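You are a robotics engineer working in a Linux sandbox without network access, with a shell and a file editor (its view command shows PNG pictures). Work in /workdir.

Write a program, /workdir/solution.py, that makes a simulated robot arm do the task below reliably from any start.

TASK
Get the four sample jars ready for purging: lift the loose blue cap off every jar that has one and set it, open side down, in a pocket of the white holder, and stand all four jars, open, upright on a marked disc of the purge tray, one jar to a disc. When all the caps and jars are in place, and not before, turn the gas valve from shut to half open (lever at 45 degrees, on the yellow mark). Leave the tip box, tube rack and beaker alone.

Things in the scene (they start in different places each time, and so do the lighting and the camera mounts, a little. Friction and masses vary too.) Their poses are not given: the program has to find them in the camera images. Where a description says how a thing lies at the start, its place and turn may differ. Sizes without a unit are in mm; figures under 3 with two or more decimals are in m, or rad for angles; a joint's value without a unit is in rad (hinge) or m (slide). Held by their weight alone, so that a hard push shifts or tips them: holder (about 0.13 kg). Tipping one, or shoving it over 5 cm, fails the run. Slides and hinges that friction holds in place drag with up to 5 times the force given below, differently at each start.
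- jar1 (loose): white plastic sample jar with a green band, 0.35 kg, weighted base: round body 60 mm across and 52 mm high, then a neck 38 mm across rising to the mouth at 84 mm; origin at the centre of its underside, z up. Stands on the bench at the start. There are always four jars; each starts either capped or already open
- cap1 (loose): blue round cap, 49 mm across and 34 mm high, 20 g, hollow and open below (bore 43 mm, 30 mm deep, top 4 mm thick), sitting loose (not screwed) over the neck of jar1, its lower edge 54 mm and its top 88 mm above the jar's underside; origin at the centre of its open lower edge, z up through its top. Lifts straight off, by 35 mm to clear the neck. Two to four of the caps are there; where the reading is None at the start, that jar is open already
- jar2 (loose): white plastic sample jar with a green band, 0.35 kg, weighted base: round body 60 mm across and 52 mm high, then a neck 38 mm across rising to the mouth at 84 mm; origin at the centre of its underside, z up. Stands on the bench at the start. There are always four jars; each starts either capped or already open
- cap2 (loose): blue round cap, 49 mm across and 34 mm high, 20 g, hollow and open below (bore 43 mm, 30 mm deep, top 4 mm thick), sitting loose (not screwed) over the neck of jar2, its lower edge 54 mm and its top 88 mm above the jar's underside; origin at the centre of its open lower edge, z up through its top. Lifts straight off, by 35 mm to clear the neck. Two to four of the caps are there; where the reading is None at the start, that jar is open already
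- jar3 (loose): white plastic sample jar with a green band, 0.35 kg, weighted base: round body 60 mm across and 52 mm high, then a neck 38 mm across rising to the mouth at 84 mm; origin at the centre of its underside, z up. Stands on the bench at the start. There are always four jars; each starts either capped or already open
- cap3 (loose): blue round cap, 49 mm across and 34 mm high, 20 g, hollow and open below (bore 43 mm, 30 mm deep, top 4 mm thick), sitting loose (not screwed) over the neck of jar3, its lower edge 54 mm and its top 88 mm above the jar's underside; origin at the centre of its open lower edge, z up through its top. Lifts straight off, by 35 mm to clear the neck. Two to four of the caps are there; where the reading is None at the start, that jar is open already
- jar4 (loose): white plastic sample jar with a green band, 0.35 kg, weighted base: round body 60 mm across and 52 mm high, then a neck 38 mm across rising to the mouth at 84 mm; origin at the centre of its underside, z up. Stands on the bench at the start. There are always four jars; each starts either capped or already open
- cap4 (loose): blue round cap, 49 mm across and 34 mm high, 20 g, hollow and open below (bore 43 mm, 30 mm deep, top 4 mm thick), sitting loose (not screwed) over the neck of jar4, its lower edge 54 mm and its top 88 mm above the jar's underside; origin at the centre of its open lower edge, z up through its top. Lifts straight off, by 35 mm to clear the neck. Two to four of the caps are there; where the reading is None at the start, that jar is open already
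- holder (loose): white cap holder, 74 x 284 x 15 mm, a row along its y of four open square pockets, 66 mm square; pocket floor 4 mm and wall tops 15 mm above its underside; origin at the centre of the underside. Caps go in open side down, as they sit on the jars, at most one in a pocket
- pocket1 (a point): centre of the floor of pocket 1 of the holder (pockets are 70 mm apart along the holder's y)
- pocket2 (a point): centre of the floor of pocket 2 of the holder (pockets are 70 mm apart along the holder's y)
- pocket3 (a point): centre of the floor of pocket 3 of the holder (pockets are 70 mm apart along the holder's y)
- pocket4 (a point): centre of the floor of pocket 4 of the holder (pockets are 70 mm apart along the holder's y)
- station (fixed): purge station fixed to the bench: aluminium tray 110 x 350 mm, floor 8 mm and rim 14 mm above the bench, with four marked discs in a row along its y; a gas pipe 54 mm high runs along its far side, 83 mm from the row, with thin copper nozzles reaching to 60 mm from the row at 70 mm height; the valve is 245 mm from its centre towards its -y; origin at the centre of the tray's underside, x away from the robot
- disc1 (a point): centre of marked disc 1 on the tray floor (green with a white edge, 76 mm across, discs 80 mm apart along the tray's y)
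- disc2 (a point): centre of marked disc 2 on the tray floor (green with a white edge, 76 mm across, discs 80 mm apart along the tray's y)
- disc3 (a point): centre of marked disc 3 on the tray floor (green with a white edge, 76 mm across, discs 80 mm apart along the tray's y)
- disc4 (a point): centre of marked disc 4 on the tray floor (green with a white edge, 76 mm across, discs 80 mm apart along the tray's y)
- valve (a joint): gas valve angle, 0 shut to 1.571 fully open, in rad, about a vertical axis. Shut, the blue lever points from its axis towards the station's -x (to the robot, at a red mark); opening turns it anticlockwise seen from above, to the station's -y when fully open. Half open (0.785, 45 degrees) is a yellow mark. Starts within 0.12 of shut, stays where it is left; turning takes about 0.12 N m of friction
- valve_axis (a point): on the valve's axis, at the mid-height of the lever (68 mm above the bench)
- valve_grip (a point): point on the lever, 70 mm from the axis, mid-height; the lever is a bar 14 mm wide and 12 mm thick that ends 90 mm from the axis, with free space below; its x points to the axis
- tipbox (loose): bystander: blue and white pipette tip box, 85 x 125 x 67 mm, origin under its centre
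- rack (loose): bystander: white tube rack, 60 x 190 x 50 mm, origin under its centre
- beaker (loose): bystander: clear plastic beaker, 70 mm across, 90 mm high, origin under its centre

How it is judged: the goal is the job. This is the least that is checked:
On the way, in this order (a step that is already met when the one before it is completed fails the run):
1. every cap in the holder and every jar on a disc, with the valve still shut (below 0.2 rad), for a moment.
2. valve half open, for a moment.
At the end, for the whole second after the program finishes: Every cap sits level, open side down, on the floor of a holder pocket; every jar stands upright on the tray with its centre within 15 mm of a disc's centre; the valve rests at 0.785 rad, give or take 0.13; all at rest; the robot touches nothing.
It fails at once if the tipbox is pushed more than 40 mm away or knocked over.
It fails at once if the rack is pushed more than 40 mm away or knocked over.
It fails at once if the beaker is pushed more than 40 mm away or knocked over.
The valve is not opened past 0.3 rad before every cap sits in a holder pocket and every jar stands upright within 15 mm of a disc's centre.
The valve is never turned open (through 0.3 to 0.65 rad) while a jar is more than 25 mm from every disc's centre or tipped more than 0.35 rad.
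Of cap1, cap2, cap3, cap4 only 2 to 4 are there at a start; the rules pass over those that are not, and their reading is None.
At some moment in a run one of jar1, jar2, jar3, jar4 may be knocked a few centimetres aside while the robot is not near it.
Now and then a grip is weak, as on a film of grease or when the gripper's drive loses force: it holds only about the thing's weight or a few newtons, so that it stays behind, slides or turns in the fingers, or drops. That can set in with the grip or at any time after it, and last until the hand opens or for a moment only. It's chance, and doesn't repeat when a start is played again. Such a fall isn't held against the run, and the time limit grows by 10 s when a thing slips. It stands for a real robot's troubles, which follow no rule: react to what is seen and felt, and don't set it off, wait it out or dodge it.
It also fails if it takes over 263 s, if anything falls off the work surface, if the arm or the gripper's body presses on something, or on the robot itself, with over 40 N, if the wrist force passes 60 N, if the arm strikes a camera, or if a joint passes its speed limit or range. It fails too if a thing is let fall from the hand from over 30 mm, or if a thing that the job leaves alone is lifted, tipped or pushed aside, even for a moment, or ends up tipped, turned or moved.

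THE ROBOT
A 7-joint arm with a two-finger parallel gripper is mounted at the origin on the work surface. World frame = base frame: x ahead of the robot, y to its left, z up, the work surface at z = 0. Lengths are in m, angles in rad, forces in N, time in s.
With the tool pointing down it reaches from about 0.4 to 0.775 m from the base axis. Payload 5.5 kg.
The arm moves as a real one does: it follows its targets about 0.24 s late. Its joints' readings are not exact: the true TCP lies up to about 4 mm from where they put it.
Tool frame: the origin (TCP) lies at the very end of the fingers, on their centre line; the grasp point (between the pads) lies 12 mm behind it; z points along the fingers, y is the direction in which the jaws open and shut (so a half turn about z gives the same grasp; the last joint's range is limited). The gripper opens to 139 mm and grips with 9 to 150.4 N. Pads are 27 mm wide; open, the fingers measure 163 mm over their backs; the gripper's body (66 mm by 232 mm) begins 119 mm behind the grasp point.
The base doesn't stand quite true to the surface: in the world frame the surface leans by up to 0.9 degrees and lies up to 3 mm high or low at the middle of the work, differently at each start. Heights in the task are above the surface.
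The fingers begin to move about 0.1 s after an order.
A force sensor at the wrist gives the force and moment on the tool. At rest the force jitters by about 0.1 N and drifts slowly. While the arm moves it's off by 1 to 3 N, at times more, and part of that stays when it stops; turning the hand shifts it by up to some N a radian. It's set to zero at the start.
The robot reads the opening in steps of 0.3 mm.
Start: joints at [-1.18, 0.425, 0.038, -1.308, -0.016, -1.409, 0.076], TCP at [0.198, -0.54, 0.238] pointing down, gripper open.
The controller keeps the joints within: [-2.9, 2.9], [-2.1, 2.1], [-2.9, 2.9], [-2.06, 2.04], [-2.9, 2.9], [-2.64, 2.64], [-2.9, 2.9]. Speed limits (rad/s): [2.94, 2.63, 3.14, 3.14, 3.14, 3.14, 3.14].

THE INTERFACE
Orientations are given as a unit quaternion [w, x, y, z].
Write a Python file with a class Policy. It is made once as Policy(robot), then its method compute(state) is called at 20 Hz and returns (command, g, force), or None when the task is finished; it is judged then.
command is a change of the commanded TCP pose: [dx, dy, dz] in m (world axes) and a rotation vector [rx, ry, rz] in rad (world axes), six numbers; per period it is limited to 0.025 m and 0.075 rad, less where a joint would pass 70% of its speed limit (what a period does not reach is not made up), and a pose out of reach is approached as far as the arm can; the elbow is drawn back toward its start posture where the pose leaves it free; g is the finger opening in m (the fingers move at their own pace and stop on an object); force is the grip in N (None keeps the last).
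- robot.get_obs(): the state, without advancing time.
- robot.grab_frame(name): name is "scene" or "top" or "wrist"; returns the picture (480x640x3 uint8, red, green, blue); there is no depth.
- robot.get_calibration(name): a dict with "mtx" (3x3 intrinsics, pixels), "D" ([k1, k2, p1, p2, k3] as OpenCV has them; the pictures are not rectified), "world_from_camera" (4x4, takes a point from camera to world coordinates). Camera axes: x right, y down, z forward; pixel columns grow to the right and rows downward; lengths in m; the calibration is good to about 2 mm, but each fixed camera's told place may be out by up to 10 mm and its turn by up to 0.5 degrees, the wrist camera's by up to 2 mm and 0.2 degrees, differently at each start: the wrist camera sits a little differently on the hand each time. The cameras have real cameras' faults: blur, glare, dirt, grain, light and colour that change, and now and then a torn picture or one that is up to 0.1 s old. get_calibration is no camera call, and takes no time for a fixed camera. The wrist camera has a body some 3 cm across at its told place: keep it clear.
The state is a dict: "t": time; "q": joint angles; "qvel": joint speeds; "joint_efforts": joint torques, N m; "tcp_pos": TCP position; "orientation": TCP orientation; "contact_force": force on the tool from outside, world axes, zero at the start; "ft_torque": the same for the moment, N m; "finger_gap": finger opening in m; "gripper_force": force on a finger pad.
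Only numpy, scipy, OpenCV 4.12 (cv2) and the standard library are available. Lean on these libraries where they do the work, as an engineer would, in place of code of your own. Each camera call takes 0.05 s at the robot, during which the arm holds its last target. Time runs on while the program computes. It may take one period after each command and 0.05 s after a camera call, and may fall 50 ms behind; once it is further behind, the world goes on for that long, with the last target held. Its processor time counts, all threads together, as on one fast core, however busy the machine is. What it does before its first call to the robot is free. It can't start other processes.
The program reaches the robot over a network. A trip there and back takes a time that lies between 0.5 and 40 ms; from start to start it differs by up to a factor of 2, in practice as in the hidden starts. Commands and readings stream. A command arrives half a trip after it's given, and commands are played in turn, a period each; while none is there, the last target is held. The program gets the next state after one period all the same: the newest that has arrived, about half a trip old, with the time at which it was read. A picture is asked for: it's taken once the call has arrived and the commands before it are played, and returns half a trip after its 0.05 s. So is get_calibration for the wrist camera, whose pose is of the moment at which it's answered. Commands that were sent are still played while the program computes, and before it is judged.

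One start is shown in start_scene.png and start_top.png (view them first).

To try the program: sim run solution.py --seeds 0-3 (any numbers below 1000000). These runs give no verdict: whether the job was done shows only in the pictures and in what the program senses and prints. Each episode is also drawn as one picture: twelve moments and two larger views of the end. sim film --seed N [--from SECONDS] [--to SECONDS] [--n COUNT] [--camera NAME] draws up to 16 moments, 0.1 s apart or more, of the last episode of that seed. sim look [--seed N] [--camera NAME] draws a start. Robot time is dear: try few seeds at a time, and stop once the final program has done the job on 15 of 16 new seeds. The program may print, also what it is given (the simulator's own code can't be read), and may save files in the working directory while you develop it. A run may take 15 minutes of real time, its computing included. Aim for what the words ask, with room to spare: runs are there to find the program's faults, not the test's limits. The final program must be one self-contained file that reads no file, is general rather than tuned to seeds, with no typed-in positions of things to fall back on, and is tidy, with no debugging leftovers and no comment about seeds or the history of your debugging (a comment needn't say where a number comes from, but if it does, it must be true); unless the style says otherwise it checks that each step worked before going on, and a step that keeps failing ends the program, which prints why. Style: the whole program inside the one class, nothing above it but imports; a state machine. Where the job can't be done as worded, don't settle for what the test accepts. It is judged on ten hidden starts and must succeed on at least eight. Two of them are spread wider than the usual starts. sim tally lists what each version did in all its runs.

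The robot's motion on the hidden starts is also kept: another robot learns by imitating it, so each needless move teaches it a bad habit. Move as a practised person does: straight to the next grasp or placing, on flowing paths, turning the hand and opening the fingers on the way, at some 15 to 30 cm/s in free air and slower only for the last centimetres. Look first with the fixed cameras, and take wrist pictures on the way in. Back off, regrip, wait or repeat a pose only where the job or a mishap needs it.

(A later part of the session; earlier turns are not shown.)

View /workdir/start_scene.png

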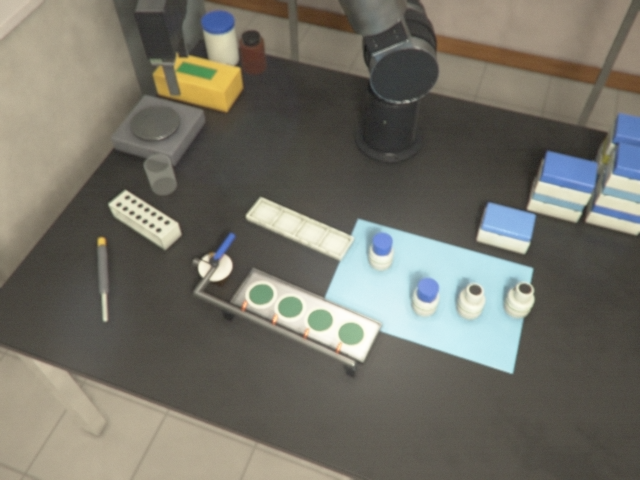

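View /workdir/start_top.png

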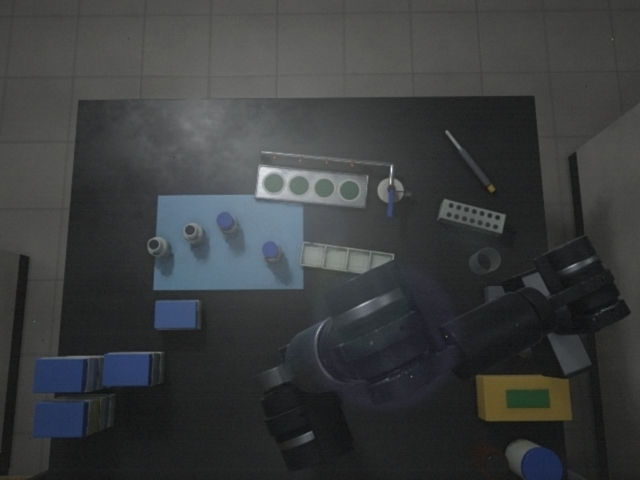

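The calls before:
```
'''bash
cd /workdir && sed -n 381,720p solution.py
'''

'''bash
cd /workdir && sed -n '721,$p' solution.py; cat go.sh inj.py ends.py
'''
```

```text
        return all(self.in_place(thing) and thing.checked for thing in self.things)

    def valve_is_set(self):
        return abs(self.valve_angle - self.HALF_OPEN) < 0.07

    def room_round(self, thing, points):
        """The free space that the thing would have round it at each point."""
        boxes = self.obstacles(thing)
        boxes = boxes[boxes[:, 6] > np.max(points[:, 2]) + 0.02]
        return self.room(points, boxes).min(axis=1) - self.grip_for(thing).radius

    def destination(self, thing):
        """The index of the pocket or disc for the thing, and an offset that keeps it off a close neighbour.

        Of the nearest free places that will be needed, the farthest is filled first, so that later
        things pass over none; a cramped one, if needed at all, is filled while its neighbours are empty.
        """
        places = self.places(thing)
        room, distance = self.room_round(thing, places), self.distance(places, thing.pose)
        waiting = [other for other in self.things if other is not thing and not self.in_place(other)]
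        later = sum(other.kind != ("open" if thing.kind == "cap" else "cap") for other in waiting)
        roomy = [i for i in np.argsort(distance) if room[i] > 0.012]
        cramped = [i for i in np.argsort(-room) if -0.004 < room[i] <= 0.012]
        if roomy and distance[roomy[0]] < 0.05:
            index = roomy[0]
        elif cramped and len(roomy) <= (later if thing.kind == "cap" else 0):
            index = cramped[0]
        else:
            index = roomy[min(later, len(roomy) - 1)] if roomy else np.argmax(room)
        offsets = self.grid((0, -0.004, 0.004), (0, -0.004, 0.004), (0,))
        return index, offsets[np.argmax(np.minimum(self.room_round(thing, places[index] + offsets), 0.008))]

    def clear_spot(self):
        """Of the places where the jars stood, the one with most room, turned so that the hand tilts sideways."""
        points = np.vstack([self.jar_starts, np.mean(self.jar_starts, axis=0)])
        outward = np.arctan2(points[:, 1], points[:, 0])
        radii = np.clip(np.linalg.norm(points, axis=1), 0.5, 0.62)
        spots = np.column_stack([radii * np.cos(outward), radii * np.sin(outward), 0 * radii, outward + np.pi / 2])
        boxes = self.obstacles(self.held.thing)
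        swing = self.grid(np.linspace(-0.17, 0.17, 7), np.linspace(-0.12, 0.12, 5), (0,))
        tall = boxes[boxes[:, 6] > self.TIPBOX_TOP - 0.01]
        spot = max(spots, key=lambda spot: min(self.room(spot, boxes).min() - 0.09,
                                               self.room(self.to_world(spot, swing), tall).min() + 0.04))
        spot[2] = self.bench_row(spot) @ self.bench
        return spot

    def lever_pose(self, angle):
        station = self.fixtures["station"].pose
        return np.r_[self.to_world(station, (0, self.VALVE_Y, 0)), station[3] + angle]

    def lever_grip(self, angle):
        pose = self.lever_pose(angle)
        return np.r_[self.to_world(pose, (-self.LEVER_GRIP, 0, self.LEVER_TOP - 0.016)), pose[3]]

    def obstacles(self, skip):
        """Upright rounded boxes, a row each: x, y, yaw, half length, half width, radius, top."""
        station, holder, tipbox = (self.fixtures[name].pose for name in ("station", "holder", "tipbox"))
        lever = self.lever_pose(self.valve_angle)
        boxes = [(station, (0, 0), self.TRAY_HALF, 0, self.TRAY_TOP),
                 (station, (0.078, -0.035), (0.018, 0.22), 0, 0.074),
                 (holder, (0, 0), self.HOLDER_HALF, 0, self.HOLDER_TOP),
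                 (tipbox, (0, 0), self.TIPBOX_HALF, 0, self.TIPBOX_TOP),
                 (lever, (0, 0), (0, 0), 0.045, self.LEVER_TOP),
                 (lever, (-self.LEVER_END / 2, 0), (self.LEVER_END / 2, self.LEVER_HALF), 0, self.LEVER_TOP)]
        for thing in self.things:
            if thing is skip:
                continue
            if thing.kind == "cap":
                tiers = [(self.JAR_R, 2 * self.CAP_R) if thing.quarter_turns == 1 else (self.CAP_R, self.CAP_H)]
            else:
                tiers = [(self.JAR_R, self.JAR_SHOULDER),
                         (self.CAP_R, self.CAP_SEAT + self.CAP_H) if thing.kind == "capped" else (self.NECK_R, self.JAR_TOP)]
            boxes += [(thing.pose, (0, 0), (0, 0), radius, top) for radius, top in tiers]
        return np.array([[*self.to_world(pose, (*centre, 0))[:2], pose[3], *half, radius, pose[2] + top]
                         for pose, centre, half, radius, top in boxes])

    @staticmethod
    def room(points, boxes):
        """Horizontal distance from each point to each box (last axis), negative inside."""
        dx, dy = points[..., 0, None] - boxes[:, 0], points[..., 1, None] - boxes[:, 1]
        c, s = np.cos(boxes[:, 2]), np.sin(boxes[:, 2])
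        u, v = np.abs(c * dx + s * dy) - boxes[:, 3], np.abs(c * dy - s * dx) - boxes[:, 4]
        return np.hypot(np.maximum(u, 0), np.maximum(v, 0)) + np.minimum(np.maximum(u, v), 0) - boxes[:, 5]

    def best_yaw(self, place, opening, current, thing):
        """The turn of the hand nearest to the current one that leaves the fingers room."""
        yaws = current + np.arange(-40, 41) * 0.1
        yaws = yaws[np.abs(yaws - np.arctan2(place[1], place[0])) < self.MAX_TWIST]
        boxes = self.obstacles(thing)
        boxes = boxes[boxes[:, 6] > place[2] - 0.006]
        faces = np.outer((-1, 1), (self.grip_for(thing).width / 2, opening / 2 + self.FINGER_THICK)).ravel()
        fingers = self.grid(np.linspace(-self.PAD_HALF, self.PAD_HALF, 5), faces) @ (1, 1j) * np.exp(1j * yaws[:, None])
        room = self.room(np.stack([fingers.real, fingers.imag], axis=-1) + place[:2], boxes).min(axis=(1, 2))
        return yaws[np.argmax(np.minimum(room, 0.015) - 0.004 * np.abs(yaws - current))]

    # ------------------------------------------------------------------ motion

    def note(self, obs):
        self.obs = obs
        turn = Rotation.from_quat(obs["orientation"], scalar_first=True)
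        self.tcp = np.array(obs["tcp_pos"])
        self.history.append(SimpleNamespace(t=obs["t"], tcp=self.tcp, turn=turn, lift=obs["contact_force"][2]))

    def resync(self):
        """With the arm at rest, take the measured pose as the commanded one."""
        self.turn = self.history[-1].turn
        x_axis = self.turn.apply((1, 0, 0))
        outward = np.arctan2(self.tcp[1], self.tcp[0])
        self.pose = np.r_[self.tcp, outward + self.wrap(np.arctan2(x_axis[1], x_axis[0]) - outward)]

    def command(self, pose, tilt=None):
        """One period's command towards a pose; the tool points down unless tilted about the jaws' axis."""
        self.tilt = self.tilt if tilt is None else tilt
        move = pose[:3] - self.pose[:3]
        move *= 0.024 / max(np.linalg.norm(move), 0.024)
        spin = (Rotation.from_euler("xyz", (np.pi, self.tilt, pose[3])) * self.turn.inv()).as_rotvec()
        spin *= 0.072 / max(np.linalg.norm(spin), 0.072)
        self.turn = Rotation.from_rotvec(spin) * self.turn
        self.pose = self.pose + np.r_[move, spin[2]]
        return np.r_[move, spin], self.gap, self.force

    def settle(self, tolerance):
        for _ in range(10):
            if np.linalg.norm(self.tcp - self.pose[:3]) < tolerance:
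                return
            yield self.command(self.pose)

    def sweep(self, pose_at, duration):
        """Follow pose_at(share), a pose and a tilt, smoothly from share 0 to 1."""
        for share in self.ease(np.linspace(0, 1, int(duration / self.DT))[1:]):
            pose = pose_at(share)
            yield self.command(pose[:4], pose[4])
        yield from self.settle(0.0015)

    def dropped(self):
        return self.obs["finger_gap"] < self.held.grip.width - 0.006

    def close(self, force, look=False):
        self.gap, self.force = 0.0, force
        if look:
            yield self.command(self.pose)
            self.look_fixed()
        for period in range(25):
            before = self.obs["finger_gap"]
            yield self.command(self.pose)
            if period > 3 and before - self.obs["finger_gap"] < 0.0004:
                return

    def open(self, gap, look=False):
        self.gap = gap
        yield self.command(self.pose)
        if look:
            self.look_fixed()
        for _ in range(20):
            if self.obs["finger_gap"] > gap - 0.005:
                return
            yield self.command(self.pose)

    def arch(self, start, goal, lift, drop):
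        """Poses along a path: straight up by lift, across with rounded corners, straight down by drop."""
        span = self.distance(start, goal) + 1e-6
        corner, rise = min(0.09 / span, 0.5), min(0.03, span / 2)
        up, down = start[2] + lift, goal[2] + drop
        first, last = up + (rise if lift else 0), down + rise
        if drop and not self.held:
            last = max(last, 0.115)
        t = np.linspace(0, 1, 25)[1:-1, None]
        blend = np.hstack([(1 - t) ** 2, 2 * t * (1 - t), t ** 2])
        leave, arrive = (corner, first + corner * (last - first)), (1 - corner, last - corner * (last - first))
        share, z = np.vstack([np.linspace((0, start[2]), (0, up), 10), blend @ [(0, up), (0, first), leave],
                              np.linspace(leave, arrive, 50), blend @ [arrive, (1, last), (1, down)],
                              np.linspace((1, down), (1, goal[2]), 20)]).T
        path = start + share[:, None] * (goal - start)
        path[:, 2] = z
        path[:, 3] = start[3] + self.ease(np.clip(share / 0.97, 0, 1)) * (goal[3] - start[3])
        radii, bulge = np.linalg.norm(path[:, :2], axis=1), 4 * share * (1 - share)
        least = np.interp(share, (0, 1), np.minimum(radii[[0, -1]], self.INNER_REACH))
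        path[:, :2] *= (1 + bulge * np.max((least - radii) / (bulge + 0.01), initial=0) / radii)[:, None]
        return path

    def plan(self, goal, lift, drop, opening):
        """The lowest arch on which the fingers and their load clear everything, and its speeds."""
        boxes = self.obstacles(self.held and self.held.thing)
        radius, below = np.hypot(self.PAD_HALF, opening / 2 + self.FINGER_THICK), 0.0
        if self.held:
            radius, below = max(radius, self.held.grip.radius), self.held.grip.height
        for _ in range(16):
            path = self.arch(self.pose, goal, lift, drop)
            from_start, from_goal = self.distance(path, self.pose), self.distance(path, goal)
            away = np.minimum(from_start, from_goal)
            near = self.room(path, boxes) < radius + np.minimum(away, 0.025)[:, None]
            low = path[:, 2, None] - below < boxes[:, 6] + np.minimum(0.008 + away / 2, 0.025)[:, None]
            blocked = (near & low).any(axis=1) & (away > 0.004)
            if not blocked.any():
                break
            lift += 0.01 * np.any(blocked & (from_start < 2 * from_goal))
            drop += 0.01 * np.any(blocked & (from_goal < 2 * from_start))
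        steps = np.diff(path, axis=0) * (1, 1, 1, self.SPEED / self.TURN_RATE)
        length = np.r_[0, np.cumsum(np.maximum(np.linalg.norm(steps[:, :3], axis=1), np.abs(steps[:, 3])) + 1e-9)]
        along = np.linspace(0, length[-1], 3 + int(length[-1] / 0.003))
        path = np.column_stack([np.interp(along, length, column) for column in path.T])
        bend = np.linalg.norm(np.gradient(np.gradient(path[:, :3], along, axis=0), along, axis=0), axis=1)
        limit = np.minimum(self.SPEED ** 2, 1.3 * self.ACCEL / (bend + 1e-6))
        braking = np.minimum.accumulate((limit + 2 * self.ACCEL * along)[::-1])[::-1] - 2 * self.ACCEL * along
        return along, path, np.sqrt(braking)

    def travel(self, goal, opening, lift, drop, ready=lambda: True, cancelled=lambda: False):
        """Flow to goal(), which wrist pictures keep correcting; the last drop waits for ready().

        A load is lowered a little past the goal, feeling for the floor. Returns "there", "touch"
        (something pushed back from below), "unsure" (never ready) or "cancelled".
        """
        if self.tcp[2] > 0.125:
            lift = 0.0
        clear_height, aim = self.pose[2] + 0.7 * lift, goal()
        along, path, speeds = self.plan(aim, lift, drop, opening() or self.obs["finger_gap"])
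        gate, end = along[-1] - drop, along[-1]
        last = end + (self.held.grip.feel if self.held else 0)
        s = speed = waited = 0.0
        wanted, eased, shift = np.zeros((3, 4))
        since_picture, risen, cleared, settling = 0, lift == 0, drop == 0, 0
        while not cancelled():
            if s > gate and self.pushed_back(2.5 if self.held else 8.0):
                self.touch_height = self.tcp[2]
                yield self.command(np.r_[self.pose[:2], self.tcp[2], self.pose[3]])
                return "touch"
            settling += s >= last
            if settling > 10 or settling and np.linalg.norm(self.tcp - self.pose[:3]) < (0.002 if self.held else 0.004):
                return "there"
            risen = risen or self.tcp[2] > clear_height or s > 0.1
            if risen:
                self.gap = opening()

            # A picture holds the arm for a period, so the steps before and after it are longer.
            interval = 4 if end - s < 0.3 and not self.held else 6
            looking = risen and s < end - 0.012
            since_picture = min(since_picture + 1, interval if looking else 2)
            if since_picture == interval:
                self.look_wrist()
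                since_picture, latest = 0, goal() - aim
                if not cleared or np.all(np.abs(latest - wanted) < 0.005) or s < gate:
                    wanted = latest
            dt = self.DT * (1.5 if looking and since_picture in (0, interval - 1) else 1)
            eased += 0.4 * (wanted - eased)
            shift += np.clip(0.4 * (eased - shift), -self.SHIFT_STEP, self.SHIFT_STEP)

            if drop and gate - 0.03 < s <= gate:
                waited += dt
                cleared = ready() and np.all(np.abs(wanted - shift) < (0.003, 0.003, 0.003, 0.1))
                if waited > 2.0 and not self.held and not ready() or waited > 5.0:
                    return "unsure"
                cleared = cleared or waited > 2.0 and bool(self.held)
            speed = min(speed + self.ACCEL * dt, np.interp(s + speed * dt, along, speeds))
            if self.held:
                speed = min(speed, self.CREEP + 4 * max(end - 0.006 - self.held.sag - s, 0))
                self.force = self.LIGHT_GRIP if s > gate else self.held.grip.force
            else:
                speed = min(speed, 0.02 + np.sqrt(self.ACCEL * (end - s)))
            if not cleared:
                speed = min(speed, np.sqrt(1.5 * self.ACCEL * max(gate - s, 0)))
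            s = min(s + speed * dt, last if cleared else max(gate, 0))
            pose = np.array([np.interp(s, along, column) for column in path.T])
            yield self.command(pose + shift - (0, 0, max(s - end, 0), 0))
        return "cancelled"

    def pushed_back(self, force):
        lifts = [past.lift for past in self.history]
        return lifts[-1] - np.median(lifts[-12:-2]) > force

    # ------------------------------------------------------------------ looking

    def add_camera(self, name):
        calibration = self.robot.get_calibration(name)
        matrix, mount = np.array(calibration["mtx"]), np.array(calibration["world_from_camera"])
        if name == "wrist":
            mount = np.linalg.inv(self.tool_frame(self.obs["t"])) @ mount
        maps = cv2.initUndistortRectifyMap(matrix, np.array(calibration["D"]), None, matrix, (640, 480), cv2.CV_16SC2)
        self.cameras[name] = SimpleNamespace(matrix=matrix, mount=mount, maps=maps, station=None)

    def tool_frame(self, t):
        """The measured tool frame at a time in the recent past."""
        before = next((past for past in reversed(self.history) if past.t <= t), self.history[0])
        after = next((past for past in self.history if past.t > t), before)
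        share = (t - before.t) / (after.t - before.t) if after.t > before.t else 0.0
        frame = np.eye(4)
        frame[:3, :3] = (before.turn * (before.turn.inv() * after.turn) ** share).as_matrix()
        frame[:3, 3] = before.tcp + share * (after.tcp - before.tcp)
        return frame

    def take_view(self, name, frames=1):
        camera = self.cameras[name]
        pictures = [self.robot.grab_frame(name) for _ in range(frames)]
        self.note(self.robot.get_obs())
        picture = pictures[0] if frames == 1 else np.uint8(np.mean(pictures, axis=0))
        picture = cv2.remap(cv2.medianBlur(picture, 3), *camera.maps, cv2.INTER_LINEAR, borderMode=cv2.BORDER_REPLICATE)
        view = SimpleNamespace(name=name, t=self.obs["t"] - self.DT, fields={}, base=np.eye(4))
        if name == "wrist":
            picture, view.base = picture[:self.WRIST_ROWS], self.tool_frame(view.t)
        view.picture = np.float32(picture)
        view.free = np.pad(np.ones(np.subtract(picture.shape[:2], 8), np.uint8), 4)
        if name == "wrist" and np.linalg.norm(self.tcp - view.base[:3, 3]) > 0.001:
            view.free[self.whole_rows(pictures[0]):] = 0
        self.aim_view(view)
        return view

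    def whole_rows(self, picture):
        """The rows above a tear, which is sharper than any real edge; the rest is from an older moment."""
        grey = np.float32(picture[:self.WRIST_ROWS - 8, :, 0]) + picture[:self.WRIST_ROWS - 8, :, 1]
        jump = np.abs(cv2.blur(np.diff(grey, axis=0), (7, 1)))
        sharp = np.clip(jump[1:-1] - 3 * (jump[:-2] + jump[2:]) - 10, 0, 30).mean(axis=1)
        return sharp.argmax() if sharp.max() > 0.3 else len(picture)

    def aim_view(self, view):
        """Set the view's projection; a fixed camera is shifted so that it agrees about the station."""
        camera = self.cameras[view.name]
        frame = view.base @ camera.mount
        if camera.station is not None:
            frame[:3, 3] += self.fixtures["station"].pose[:3] - camera.station[:3]
        view.eye, view.matrix = frame[:3, 3], camera.matrix @ np.linalg.inv(frame)[:3]

    def mask_out(self, view, corners, heights):
        """Exclude the image of a prism that is given in the tool frame."""
        pixels = self.project(view, self.prism(corners, heights) @ view.base[:3, :3].T + view.base[:3, 3])
        cv2.fillConvexPoly(view.free, cv2.convexHull(np.int32(pixels)), 0)

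    def survey(self):
        """Locate the fixtures and the jars; returns what is missing, if anything."""
        centre, reach = np.r_[self.WORK_CENTRE, 0, 0], self.WORK_HALF
        yaws = np.arange(-7, 8) * 0.12
        for camera in self.cameras.values():
            camera.station = None
        found = [(view, *self.scan([view], "station", centre, reach, 0.01, 3, yaws)[0])
                 for view in (self.take_view("scene", 2), self.take_view("top", 2))]
        _, best, best_score = max(found, key=lambda f: f[2])
        if best_score < 0.5:
            return "the purge station"
        found = [f for f in found if f[2] > 0.4 and self.distance(f[1], best) < 0.05]
        self.add_fixture("station", np.mean([pose for _, pose, _ in found], axis=0))
        views = [view for view, _, _ in found]
        for view, pose, _ in found:
```

```text
            self.cameras[view.name].station = pose
            self.aim_view(view)
        taken = [(self.fixtures["station"].pose, self.TRAY_HALF)]

        def candidates(kind, centres, reach, step, yaws=(0,)):
            boxes = np.array([[*pose[[0, 1, 3]], *half, 0, 0] for pose, half in taken])
            poses = [pose for view in views for middle in centres
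                     for pose, _ in self.scan([view], kind, middle, reach, step, 4, yaws)]
            for pose in poses:
                if self.room(pose, boxes).min() > 0.015:
                    fits = [self.fit([view], kind, pose, 0.002) for view in views]
                    scores = [max(score, 0.01) for _, score in fits]
                    yield (max(scores) + 0.3 * min(scores), kind,
                           np.average([p for p, _ in fits], axis=0, weights=np.power(scores, 4)))

        for kind, half, turns in (("holder", self.HOLDER_HALF, yaws), ("tipbox", self.TIPBOX_HALF, np.arange(-8, 8) * 0.2)):
            score, _, pose = max(candidates(kind, [centre], reach, 0.01, turns), key=lambda c: c[0], default=(0, 0, 0))
            if score < 0.5:
                return "the " + kind
            self.add_fixture(kind, pose, views)
            taken.append((pose, half))
        self.add_fixture("lever", self.lever_pose(0))
        tiles = [centre + (0, y, 0, 0) for y in (-0.45, -0.15, 0.15, 0.45)]
        jars = [c for kind in ("capped", "open") for c in candidates(kind, tiles, (reach[0], 0.17), 0.006)]
        self.things = []
        for score, kind, pose in sorted(jars, key=lambda c: -c[0]):
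            if score > 0.5 and len(self.things) < 4 and all(self.distance(pose, t.pose) > 0.05 for t in self.things):
                self.things.append(self.new_thing(kind, pose))
        self.jar_starts = [thing.pose[:2].copy() for thing in self.things]
        return None if len(self.things) == 4 else "four jars"

    def add_fixture(self, kind, pose, anchors=()):
        self.fixtures[kind] = SimpleNamespace(pose=pose, views=[], anchors=list(anchors),
                                              sightings=deque(maxlen=6), confirmed=False)

    def look_fixed(self):
        """See with a fixed camera that the things still stand where they were; a jar may get knocked."""
        view = self.take_view("scene" if self.cameras["scene"].station is not None else "top")
        for thing in self.things:
            if self.distance(thing.pose, self.tcp) < 0.06 or thing.kind == "cap" and (thing.checked or thing.fell):
                continue
            pose, score = self.spot(view, thing, thing.kind, thing.pose, 0.012 if thing.kind == "cap" else 0.11)
            if score > 0.65:
                if self.distance(pose, thing.pose) < 0.008:
                    thing.checked = True
                elif thing.kind != "cap":
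                    thing.pose = pose
                    thing.sightings.clear()

    def look_everywhere(self, thing, wrist_view):
        """Move a missing thing to its best match in the whole work area, if there is a fair one."""
        centres = self.grid((-0.2, 0, 0.2), np.arange(-2.5, 3) * 0.2, (0,), (0,)) + (*self.WORK_CENTRE, self.bench[0], 0)
        tiles = [(view, centres, 0.11) for view in (self.take_view("scene"), self.take_view("top"))]
        tiles.append((wrist_view, thing.pose + self.grid(*[(-0.1, 0, 0.1)] * 2, (0,), (0,)), 0.06))
        kinds = ("cap", "lying") if thing.kind == "cap" else (thing.kind,)
        pose, score = max((self.spot(view, thing, kind, centre, reach) for view, middles, reach in tiles
                           for centre in middles for kind in kinds), key=lambda found: found[1])
        if score > 0.6 and np.linalg.norm(pose[:2]) > 0.3:
            thing.pose = pose
            self.level_bench()

    def look_wrist(self):
        """Take a wrist picture and bring everything that it shows up to date."""
        view = self.take_view("wrist")
        for side in (-1, 1):
            centre = (0, side * (self.obs["finger_gap"] + self.FINGER_THICK) / 2)
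            finger = self.rectangle((self.PAD_HALF + 0.003, self.FINGER_THICK / 2 + 0.003), centre)
            self.mask_out(view, finger, (0.002, -0.1))
        if self.held:
            self.watch_load(view)
        if not any(thing.kind == "open" and self.floor_under(thing) for thing in self.standing()):
            self.track_fixture(view, "station")
        for kind in ("holder", "tipbox"):
            self.track_fixture(view, kind)
        if self.target is self.fixtures["lever"] or len(self.fixtures["lever"].sightings) < 3:
            self.track_lever(view)
        for thing in self.standing():
            self.track_thing(view, thing)
        self.level_bench()
        return view

    def watch_load(self, view):
        """Measure how far a held jar has slid down in the fingers, then mask the load out."""
        held, grip = self.held, self.held.grip
        if held.thing.kind == "open":
            hand = np.r_[view.base[:3, 3] - (0, 0, grip.height), np.arctan2(view.base[1, 0], view.base[0, 0])]
            pose, score = self.fit([view], "open", hand, 0.002)
            if score > 0.5:
                # The camera looks from the side, so a jar that sinks seems to come towards it.
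                eye = self.to_local(hand, view.eye)
                depth = self.to_local(hand, pose[:3])[0] * (eye[2] - grip.top) / eye[0]
                held.rest = depth if held.rest is None else held.rest
                held.sag = max(0.0, depth - held.rest)
        self.mask_out(view, self.circle(grip.radius + 0.004), (grip.height - grip.top, grip.height))

    def track_fixture(self, view, kind):
        """Fit a fixture to the fullest and the latest wrist views and to its first, fixed views."""
        fixture = self.fixtures[kind]
        seen = self.probe(view, kind, fixture.pose)[1]
        if seen < 0.45:
            return
        fixture.views.append((seen, view))
        fixture.views[:-3] = sorted(fixture.views[:-3], key=lambda entry: entry[0])[-3:]
        for anchor in fixture.anchors:
            self.aim_view(anchor)
        views = [view for _, view in fixture.views] + fixture.anchors
        reach = 0.012 if fixture.confirmed else 0.03
        pose, score = self.scan(views, kind, fixture.pose, (reach, reach), 0.003, 1, fixture.pose[3:])[0]
        if score > 0.4:
            fixture.pose, fixture.confirmed = pose, len(fixture.views) > 2
            if kind == "station":
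                pose, score = self.fit([view], kind, pose, 0.002)
                if score > 0.6:
                    self.record(fixture, view, pose, self.TRAY_FLOOR)

    def track_lever(self, view):
        lever, pose = self.fixtures["lever"], self.lever_pose(self.valve_angle)
        if self.probe(view, "lever", pose)[1] < 0.6:
            return
        pose, score = self.scan([view], "lever", pose, (0.008, 0.008), 0.002, 1, pose[3] + np.arange(-5, 6) * 0.05)[0]
        if score > 0.45:
            x, y, _ = self.to_local(self.lever_pose(0), self.to_world(pose, (-self.LEVER_GRIP, 0, 0)))
            lever.sightings.append(np.arctan2(-y, -x))
            self.valve_angle = np.median(list(lever.sightings)[-3:])

    def track_thing(self, view, thing):
        if self.probe(view, thing.kind, thing.pose)[1] < 0.6:
            return
        reach = 0.1 if thing is self.target else 0.05
        pose, score = self.spot(view, thing, thing.kind, thing.pose, reach)
        if thing.kind != "cap" and score < 0.6 and thing.released == np.inf:
            other_kind = "open" if thing.kind == "capped" else "capped"
            other_pose, other_score = self.spot(view, thing, other_kind, thing.pose, 0.03)
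            if other_score > 0.75:
                thing.kind, pose, score = other_kind, other_pose, other_score
        if thing.kind == "cap" and thing.fell:
            pose, score = self.track_stray_cap(view, thing, pose, score, reach)
        if score < (0.45 if self.distance(pose, thing.pose) < 0.025 else 0.7):
            return
        self.record(thing, view, pose, self.feature_height(thing.kind))
        thing.checked |= self.distance(pose, thing.pose) < 0.008 and len(thing.sightings) > thing.fell
        recent = [past.at(thing.pose[2]) for past in thing.sightings if past.t > view.t - 1.2][-3:]
        if len(recent) > 1:
            thing.pose[:2] = np.median((recent + recent[-1:])[:3], axis=0)

    def track_stray_cap(self, view, cap, pose, score, reach):
        """Tell which way up a dropped cap is, given its best match as a standing cap."""
        lying_pose, lying_score = self.spot(view, cap, "lying", cap.pose, reach) if score < 0.95 else (pose, 0.0)
        if max(score, lying_score) < 0.6 or self.probe(view, "cap", pose)[1] < 0.75:
            return pose, 0.0
        if lying_score > score:
            cap.quarter_turns, cap.pose[3] = 1, lying_pose[3]
            return lying_pose, lying_score
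        roughness = self.roughness(view, pose)
        cap.hollow.append(roughness > 0.075 or roughness > 0.02 and self.fit([view], "bore", pose, 0.0008)[1] > 0.55)
        cap.quarter_turns = 2 if np.mean(cap.hollow) > 0.5 else 0
        return pose, score

    def roughness(self, view, pose):
        """How far the brightness of a standing cap's upper face departs from a smooth shading."""
        points = self.grid(*[np.linspace(-0.02, 0.02, 31)] * 2, (self.CAP_H,))
        points = points[np.hypot(*points[:, :2].T) < self.BORE_R - 0.001]
        pixels = np.float32(self.project(view, points + pose[:3]))[None]
        visible = cv2.remap(view.free, pixels, None, cv2.INTER_NEAREST)[0] > 0
        grey = cv2.remap(view.picture, pixels, None, cv2.INTER_LINEAR)[0, visible].sum(axis=1)
        x, y = points[visible, :2].T / self.BORE_R
        shadings = np.column_stack([np.ones_like(x), x, y, x * x, x * y, y * y])
        return np.abs(grey - shadings @ np.linalg.lstsq(shadings, grey)[0]).mean() / (grey.mean() + 1)

    def feature_height(self, kind):
        """Height above its origin of what is best seen of a thing."""
        return {"capped": self.CAP_SEAT + self.CAP_H / 2, "open": self.JAR_TOP}.get(kind, self.CAP_H / 2)

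    def record(self, item, view, pose, feature_height):
        """Keep a sighting as a ray; two rays to the same thing are a clue to the bench's height."""
        slope = (pose[:2] - view.eye[:2]) / (pose[2] + feature_height - view.eye[2])
        sighting = SimpleNamespace(t=view.t, slope=slope, at=lambda z: pose[:2] + slope * (z - pose[2]))
        row = self.bench_row(pose)
        floor = pose[2] - row @ self.bench
        for past in item.sightings:
            parallax = np.linalg.norm(slope - past.slope)
            if view.t - past.t < 1.5 and parallax > 0.15:
                apart = (past.at(floor) - sighting.at(floor)) @ (slope - past.slope) / parallax
                self.bench_clues.append((*row * parallax, apart, 0.004, 0.0015))
        item.sightings.append(sighting)

    def spot(self, view, thing, kind, centre, reach):
        """The best (pose, score) round a centre that neither overlaps nor is the image of another thing."""
        depth, avoid = view.eye[2] - centre[2] - self.feature_height(kind), []
        for other in self.standing():
            if other is not thing and other.jar is not thing:
                scale = depth / (view.eye[2] - other.pose[2] - self.feature_height(other.kind))
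                avoid += [other.pose[:2], view.eye[:2] + (other.pose[:2] - view.eye[:2]) * scale]
        yaws = np.arange(20) * np.pi / 20 if kind == "lying" else (0,)
        found = self.scan([view], kind, centre, (reach, reach), 0.004, 2, yaws, avoid)
        return found[0] if found else (centre, 0.0)

    def confirmed(self, thing):
        """Whether two fresh wrist pictures agree with where the thing is taken to be."""
        return sum(past.t > self.obs["t"] - 2 and self.distance(past.at(thing.pose[2]), thing.pose) < 0.003
                   for past in thing.sightings) > 1

    # ------------------------------------------------------------------ outline matching

    def model(self, kind, eye):
        """A thing's edges as seen from eye: (edges, tint, sign, weight) for each part.

        The sign is 1 where the tint is stronger inside the outline, -1 where outside, 0 for either.
        """
        def ring(radius, low, high, y=0.0, corners=20):
            return self.outline(self.circle(radius, corners) + (0, y), low, high, eye, 0.02)

        if kind == "cap":
            return [(ring(self.CAP_R, 0, self.CAP_H), "blue", 1, 1.0)]
        if kind == "bore":
            return [(ring(self.BORE_R, self.CAP_H, self.CAP_H), tint, -1, 0.5) for tint in ("blue", "light")]
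        if kind == "lying":
            ends = self.prism(self.circle(self.CAP_R) + (0, self.CAP_R), (-self.CAP_H / 2, self.CAP_H / 2))
            return [(self.silhouette(ends[:, (2, 0, 1)], eye, 0.008), "blue", 1, 1.0)]
        if kind == "capped":
            top = self.CAP_SEAT + self.CAP_H
            body = self.unhidden(ring(self.JAR_R, 0, self.JAR_SHOULDER), self.CAP_R, top, eye)
            return [(ring(self.CAP_R, self.CAP_SEAT, top), "blue", 1, 0.8), (body, "light", 0, 0.2)]
        if kind == "open":
            top = self.JAR_TOP
            body = self.unhidden(ring(self.JAR_R, 0, self.JAR_SHOULDER), self.NECK_R, top, eye)
            mouth = ring(self.MOUTH_R, top, top)
            return [(mouth, "light", -1, 0.3), (mouth, "light", 0, 0.15), (ring(self.NECK_R, top, top), "light", 1, 0.15),
                    (body, "light", 0, 0.2), (body, "warm", 1, 0.2)]
        if kind == "station":
            discs = [ring(self.GREEN_R, self.TRAY_FLOOR, self.TRAY_FLOOR, y, 12) for y in self.DISC_Y]
            rim = self.outline(self.rectangle(self.TRAY_HALF), self.TRAY_TOP, self.TRAY_TOP, eye, 0.04)
            return [(np.vstack(discs), "green", 1, 0.88), (rim, "light", 1, 0.12)]
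        if kind == "holder":
            rim = self.rectangle(self.HOLDER_HALF)
            edges = [self.outline(rim, low, self.HOLDER_TOP, eye, 0.024) for low in (0, self.HOLDER_TOP)]
            pockets = [self.outline(self.rectangle(self.POCKET_HALF, (0, y)), self.HOLDER_TOP, self.HOLDER_TOP, eye, 0.024)
                       for y in self.POCKET_Y]
            return [(np.vstack(edges), "light", 1, 0.55), (np.vstack(pockets), "light", -1, 0.45)]
        if kind == "tipbox":
            lid = self.outline(self.rectangle(self.TIPBOX_HALF), self.TIPBOX_TOP - 0.012, self.TIPBOX_TOP, eye, 0.02)
            return [(lid, "warm", -1, 1.0)]
        bar = self.rectangle((0.04, self.LEVER_HALF), (0.04 - self.LEVER_END, 0))
        return [(self.outline(bar, self.LEVER_TOP - 0.012, self.LEVER_TOP, eye, 0.005), "blue", 1, 1.0)]

    def outline(self, corners, low, high, eye, spacing):
        """Silhouette of an upright prism seen from eye."""
        return self.silhouette(self.prism(corners, (low, high)), eye, spacing)

    @staticmethod
    def silhouette(vertices, eye, spacing):
        """Rows of a point and its anticlockwise tangent round a convex body seen from eye."""
        rays = np.float32(1000 * (vertices[:, :2] - eye[:2]) / (eye[2] - vertices[:, 2:]))
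        loop = vertices[cv2.convexHull(rays, returnPoints=False)[:, 0]]
        steps = np.roll(loop, -1, axis=0) - loop
        counts = np.ceil(np.linalg.norm(steps, axis=1) / spacing).astype(int)
        index = np.repeat(np.arange(len(loop)), counts)
        share = (np.arange(len(index)) - (np.cumsum(counts) - counts)[index] + 0.5) / counts[index]
        return np.hstack([loop[index] + share[:, None] * steps[index], steps[index]])

    def unhidden(self, edges, radius, top, eye):
        """The edges of a jar's body that its neck or cap does not hide."""
        z, points = np.linspace(self.JAR_SHOULDER, top, 4)[:, None, None], edges[:, :3]
        on_ray = points[:, :2] + (eye[:2] - points[:, :2]) * (z - points[:, 2:]) / (eye[2] - points[:, 2:])
        return edges[np.linalg.norm(on_ray, axis=2).min(axis=0) > radius + 0.002]

    def edge_field(self, view, tint, coarse):
        """Gradients of one tint, scaled so that faint and strong edges count much alike."""
        if (tint, coarse) not in view.fields:
            if coarse:
                field = cv2.GaussianBlur(self.edge_field(view, tint, False), (7, 7), 1.5)
            else:
                image = cv2.GaussianBlur(cv2.transform(view.picture, np.float32([self.TINTS[tint]])), (5, 5), 1.0)
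                gx, gy = (cv2.Sobel(image, -1, dx, 1 - dx, scale=0.125) for dx in (1, 0))
                size = cv2.magnitude(gx, gy)
                scale = cv2.dilate(size, np.ones((5, 5))) + np.float32(1 + 3 * np.median(size[::8, ::8]))
                field = cv2.merge([gx / scale, gy / scale])
            view.fields[tint, coarse] = field
        return view.fields[tint, coarse]

    def probe(self, view, kind, pose):
        """The model's visible edges in a view, and the share of the model that they make up.

        Each part's basis maps a change (1, dx, dy, dyaw, bloom) to homogeneous pixels; bloom is
        the number of pixels by which overexposure has pushed the edges out or in.
        """
        parts, seen, turn = [], 0.0, view.matrix[:, :3].T
        for edges, tint, sign, weight in self.model(kind, self.to_local(pose, view.eye)):
            points = self.to_world(pose, edges[:, :3])
            pixels = self.project(view, points)
            keep = view.free[tuple(np.clip(np.int32(pixels[:, ::-1]), 0, np.subtract(view.free.shape, 1)).T)] > 0
            if not keep.any():
                continue
            points, weight = points[keep], weight / len(edges)
            along = self.project(view, self.to_world(pose, edges[keep, :3] + 0.1 * edges[keep, 3:])) - pixels[keep]
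            along /= np.linalg.norm(along, axis=1, keepdims=True) + 1e-9
            basis = np.zeros((5, len(points), 3), np.float32)
            basis[0], basis[1], basis[2] = points @ turn + view.matrix[:, 3], turn[0], turn[1]
            basis[3] = (points - pose[:3])[:, 1::-1] * (-1, 1) @ turn[:2]
            basis[4, :, :2] = along[:, ::-1] * (-1, 1) * basis[0, :, 2:] * sign * (1 if tint == "light" else -1)
            parts.append((np.ascontiguousarray(basis.T), np.float32(along), tint, sign, weight))
            seen += weight * len(points)
        return parts, seen

    def score(self, view, parts, changes, coarse):
        """How well the image's edges follow the model's, for each row (dx, dy, dyaw, bloom)."""
        changes = np.float32(np.vstack([np.ones(len(changes)), changes.T]))
        total = np.zeros(changes.shape[1])
        for basis, along, tint, sign, weight in parts:
            u, v, w = basis @ changes
            gx, gy = cv2.split(cv2.remap(self.edge_field(view, tint, coarse), u / w, v / w, cv2.INTER_LINEAR))
            across = gx * along[:, 1:] - gy * along[:, :1]
            skew = np.abs(gx * along[:, :1] + gy * along[:, 1:])
            total += weight * (sign * across - 0.5 * skew if sign else np.abs(across) - skew).sum(axis=0)
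        return total

    def fit(self, views, kind, pose, step):
        """Refine a pose in several views at once on ever finer grids; a true match scores about 1."""
        probes = [self.probe(view, kind, pose) for view in views]
        seen = sum(share for _, share in probes)
        if seen < 0.3:
            return pose, 0.0
        turns = (0,) if kind in ("cap", "bore", "capped", "open") else (-1, 0, 1)
        pattern = self.grid(range(-2, 3), range(-2, 3), turns, (-1, 0, 1))
        change = np.zeros(4)
        while True:
            changes = change + pattern * (step, step, min(10 * step, 0.03), 0.7 * (step < 0.003))
            changes[:, 3] = np.clip(changes[:, 3], -0.7, 2.1)
            scores = sum(self.score(view, parts, changes, step > 0.003) for view, (parts, _) in zip(views, probes))
            scores /= seen * self.USUAL[kind]
            best = np.argmax(scores - 1.5 * np.hypot(*changes[:, :2].T))
            change, step = changes[best], step / 2
            if step < 0.0004:
                return pose + np.insert(change[:3], 2, 0), scores[best]

    def scan(self, views, kind, centre, reach, step, count, yaws=(0,), avoid=()):
        """The best few (pose, score) on a grid round a centre, best first."""
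        xs, ys = (np.arange(-(r // step), r // step + 1) * step for r in reach)
        changes = self.grid(xs, ys, (0,), (0,))
        scores = np.array([sum(self.score(view, self.probe(view, kind, np.r_[centre[:3], yaw])[0], changes, True)
                               for view in views) for yaw in yaws])
        best = (scores.max(axis=0) - 1e-3 * np.hypot(*changes[:, :2].T)).reshape(len(xs), len(ys))
        peaks = np.flatnonzero(best == ndimage.maximum_filter(best, 7))
        for point in avoid:
            peaks = peaks[self.distance(centre[:2] + changes[peaks, :2], point) > 0.04]
        peaks = peaks[np.argsort(-best.flat[peaks])[:count]]
        poses = [np.r_[centre[:2] + changes[i, :2], centre[2], yaws[scores[:, i].argmax()]] for i in peaks]
        return sorted((self.fit(views, kind, pose, max(step / 2.5, 0.0016)) for pose in poses), key=lambda f: -f[1])

    # ------------------------------------------------------------------ geometry

    @staticmethod
    def project(view, points):
        pixels = points @ view.matrix[:, :3].T + view.matrix[:, 3]
        return pixels[:, :2] / pixels[:, 2:]

    @staticmethod
    def to_world(pose, points):
        c, s = np.cos(pose[3]), np.sin(pose[3])
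        return np.asarray(points) @ np.array([[c, s, 0], [-s, c, 0], [0, 0, 1]]) + pose[:3]

    @staticmethod
    def to_local(pose, points):
        c, s = np.cos(pose[3]), np.sin(pose[3])
        return (np.asarray(points) - pose[:3]) @ np.array([[c, -s, 0], [s, c, 0], [0, 0, 1]])

    @staticmethod
    def distance(a, b):
        """Horizontal distance."""
        return np.linalg.norm(a[..., :2] - b[..., :2], axis=-1)

    @staticmethod
    def circle(radius, corners=20):
        """A polygon whose sides touch the circle."""
        angles = np.arange(corners) * 2 * np.pi / corners
        return radius / np.cos(np.pi / corners) * np.column_stack([np.cos(angles), np.sin(angles)])

    @staticmethod
    def rectangle(half, centre=(0, 0)):
        return np.array([(1, 1), (-1, 1), (-1, -1), (1, -1)]) * half + centre

    @staticmethod
    def prism(corners, heights):
        return np.vstack([np.column_stack([corners, np.full(len(corners), z)]) for z in heights])

    @staticmethod
    def grid(*axes):
        return np.stack(np.meshgrid(*axes, indexing="ij"), axis=-1).reshape(-1, len(axes))

    @staticmethod
    def ease(share):
        return share * share * (3 - 2 * share)

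    @staticmethod
    def wrap(angle):
        return (angle + np.pi) % (2 * np.pi) - np.pi
#!/bin/bash
cd /workdir; cat solution.py tail.py $2 > dev.py; sim run dev.py --seeds $1
def _inject(s,c):
    if not hasattr(s,'loose'): s.loose=0; s.fired=0
    if s.held and s.held.thing.jar and s.fired<2 and s.state=='carry':
        if s.distance(s.tcp,s.held.thing.pose)>0.14 and not s.loose:
            s.fired+=1; s.loose=3; s.w=s.held.grip.width+.002; print('inject',s.obs['t'],s.tcp)
    if s.loose>0:
        s.loose-=1
        if not s.loose: s.loose=-20
        return c[0],s.w,c[2]
    if s.loose<0: s.loose+=1
    return c
Policy.inject=_inject
import cv2,numpy as np,glob,os,sys
I=[]
for s in sys.argv[1:]:
    f=max(glob.glob(f'pics/film_*_{s}.png'),key=os.path.getmtime);m=cv2.imread(f)
    a=np.hstack([m[675:975,:600],cv2.resize(m[675+90:675+290,600+130:600+500],None,fx=1.5,fy=1.5),cv2.resize(m[450+50:450+200,900+50:900+250],None,fx=2,fy=2)])
    cv2.putText(a,s,(5,50),0,1,(0,0,255),2);I.append(a)
cv2.imwrite('m.png',np.vstack(I))
```

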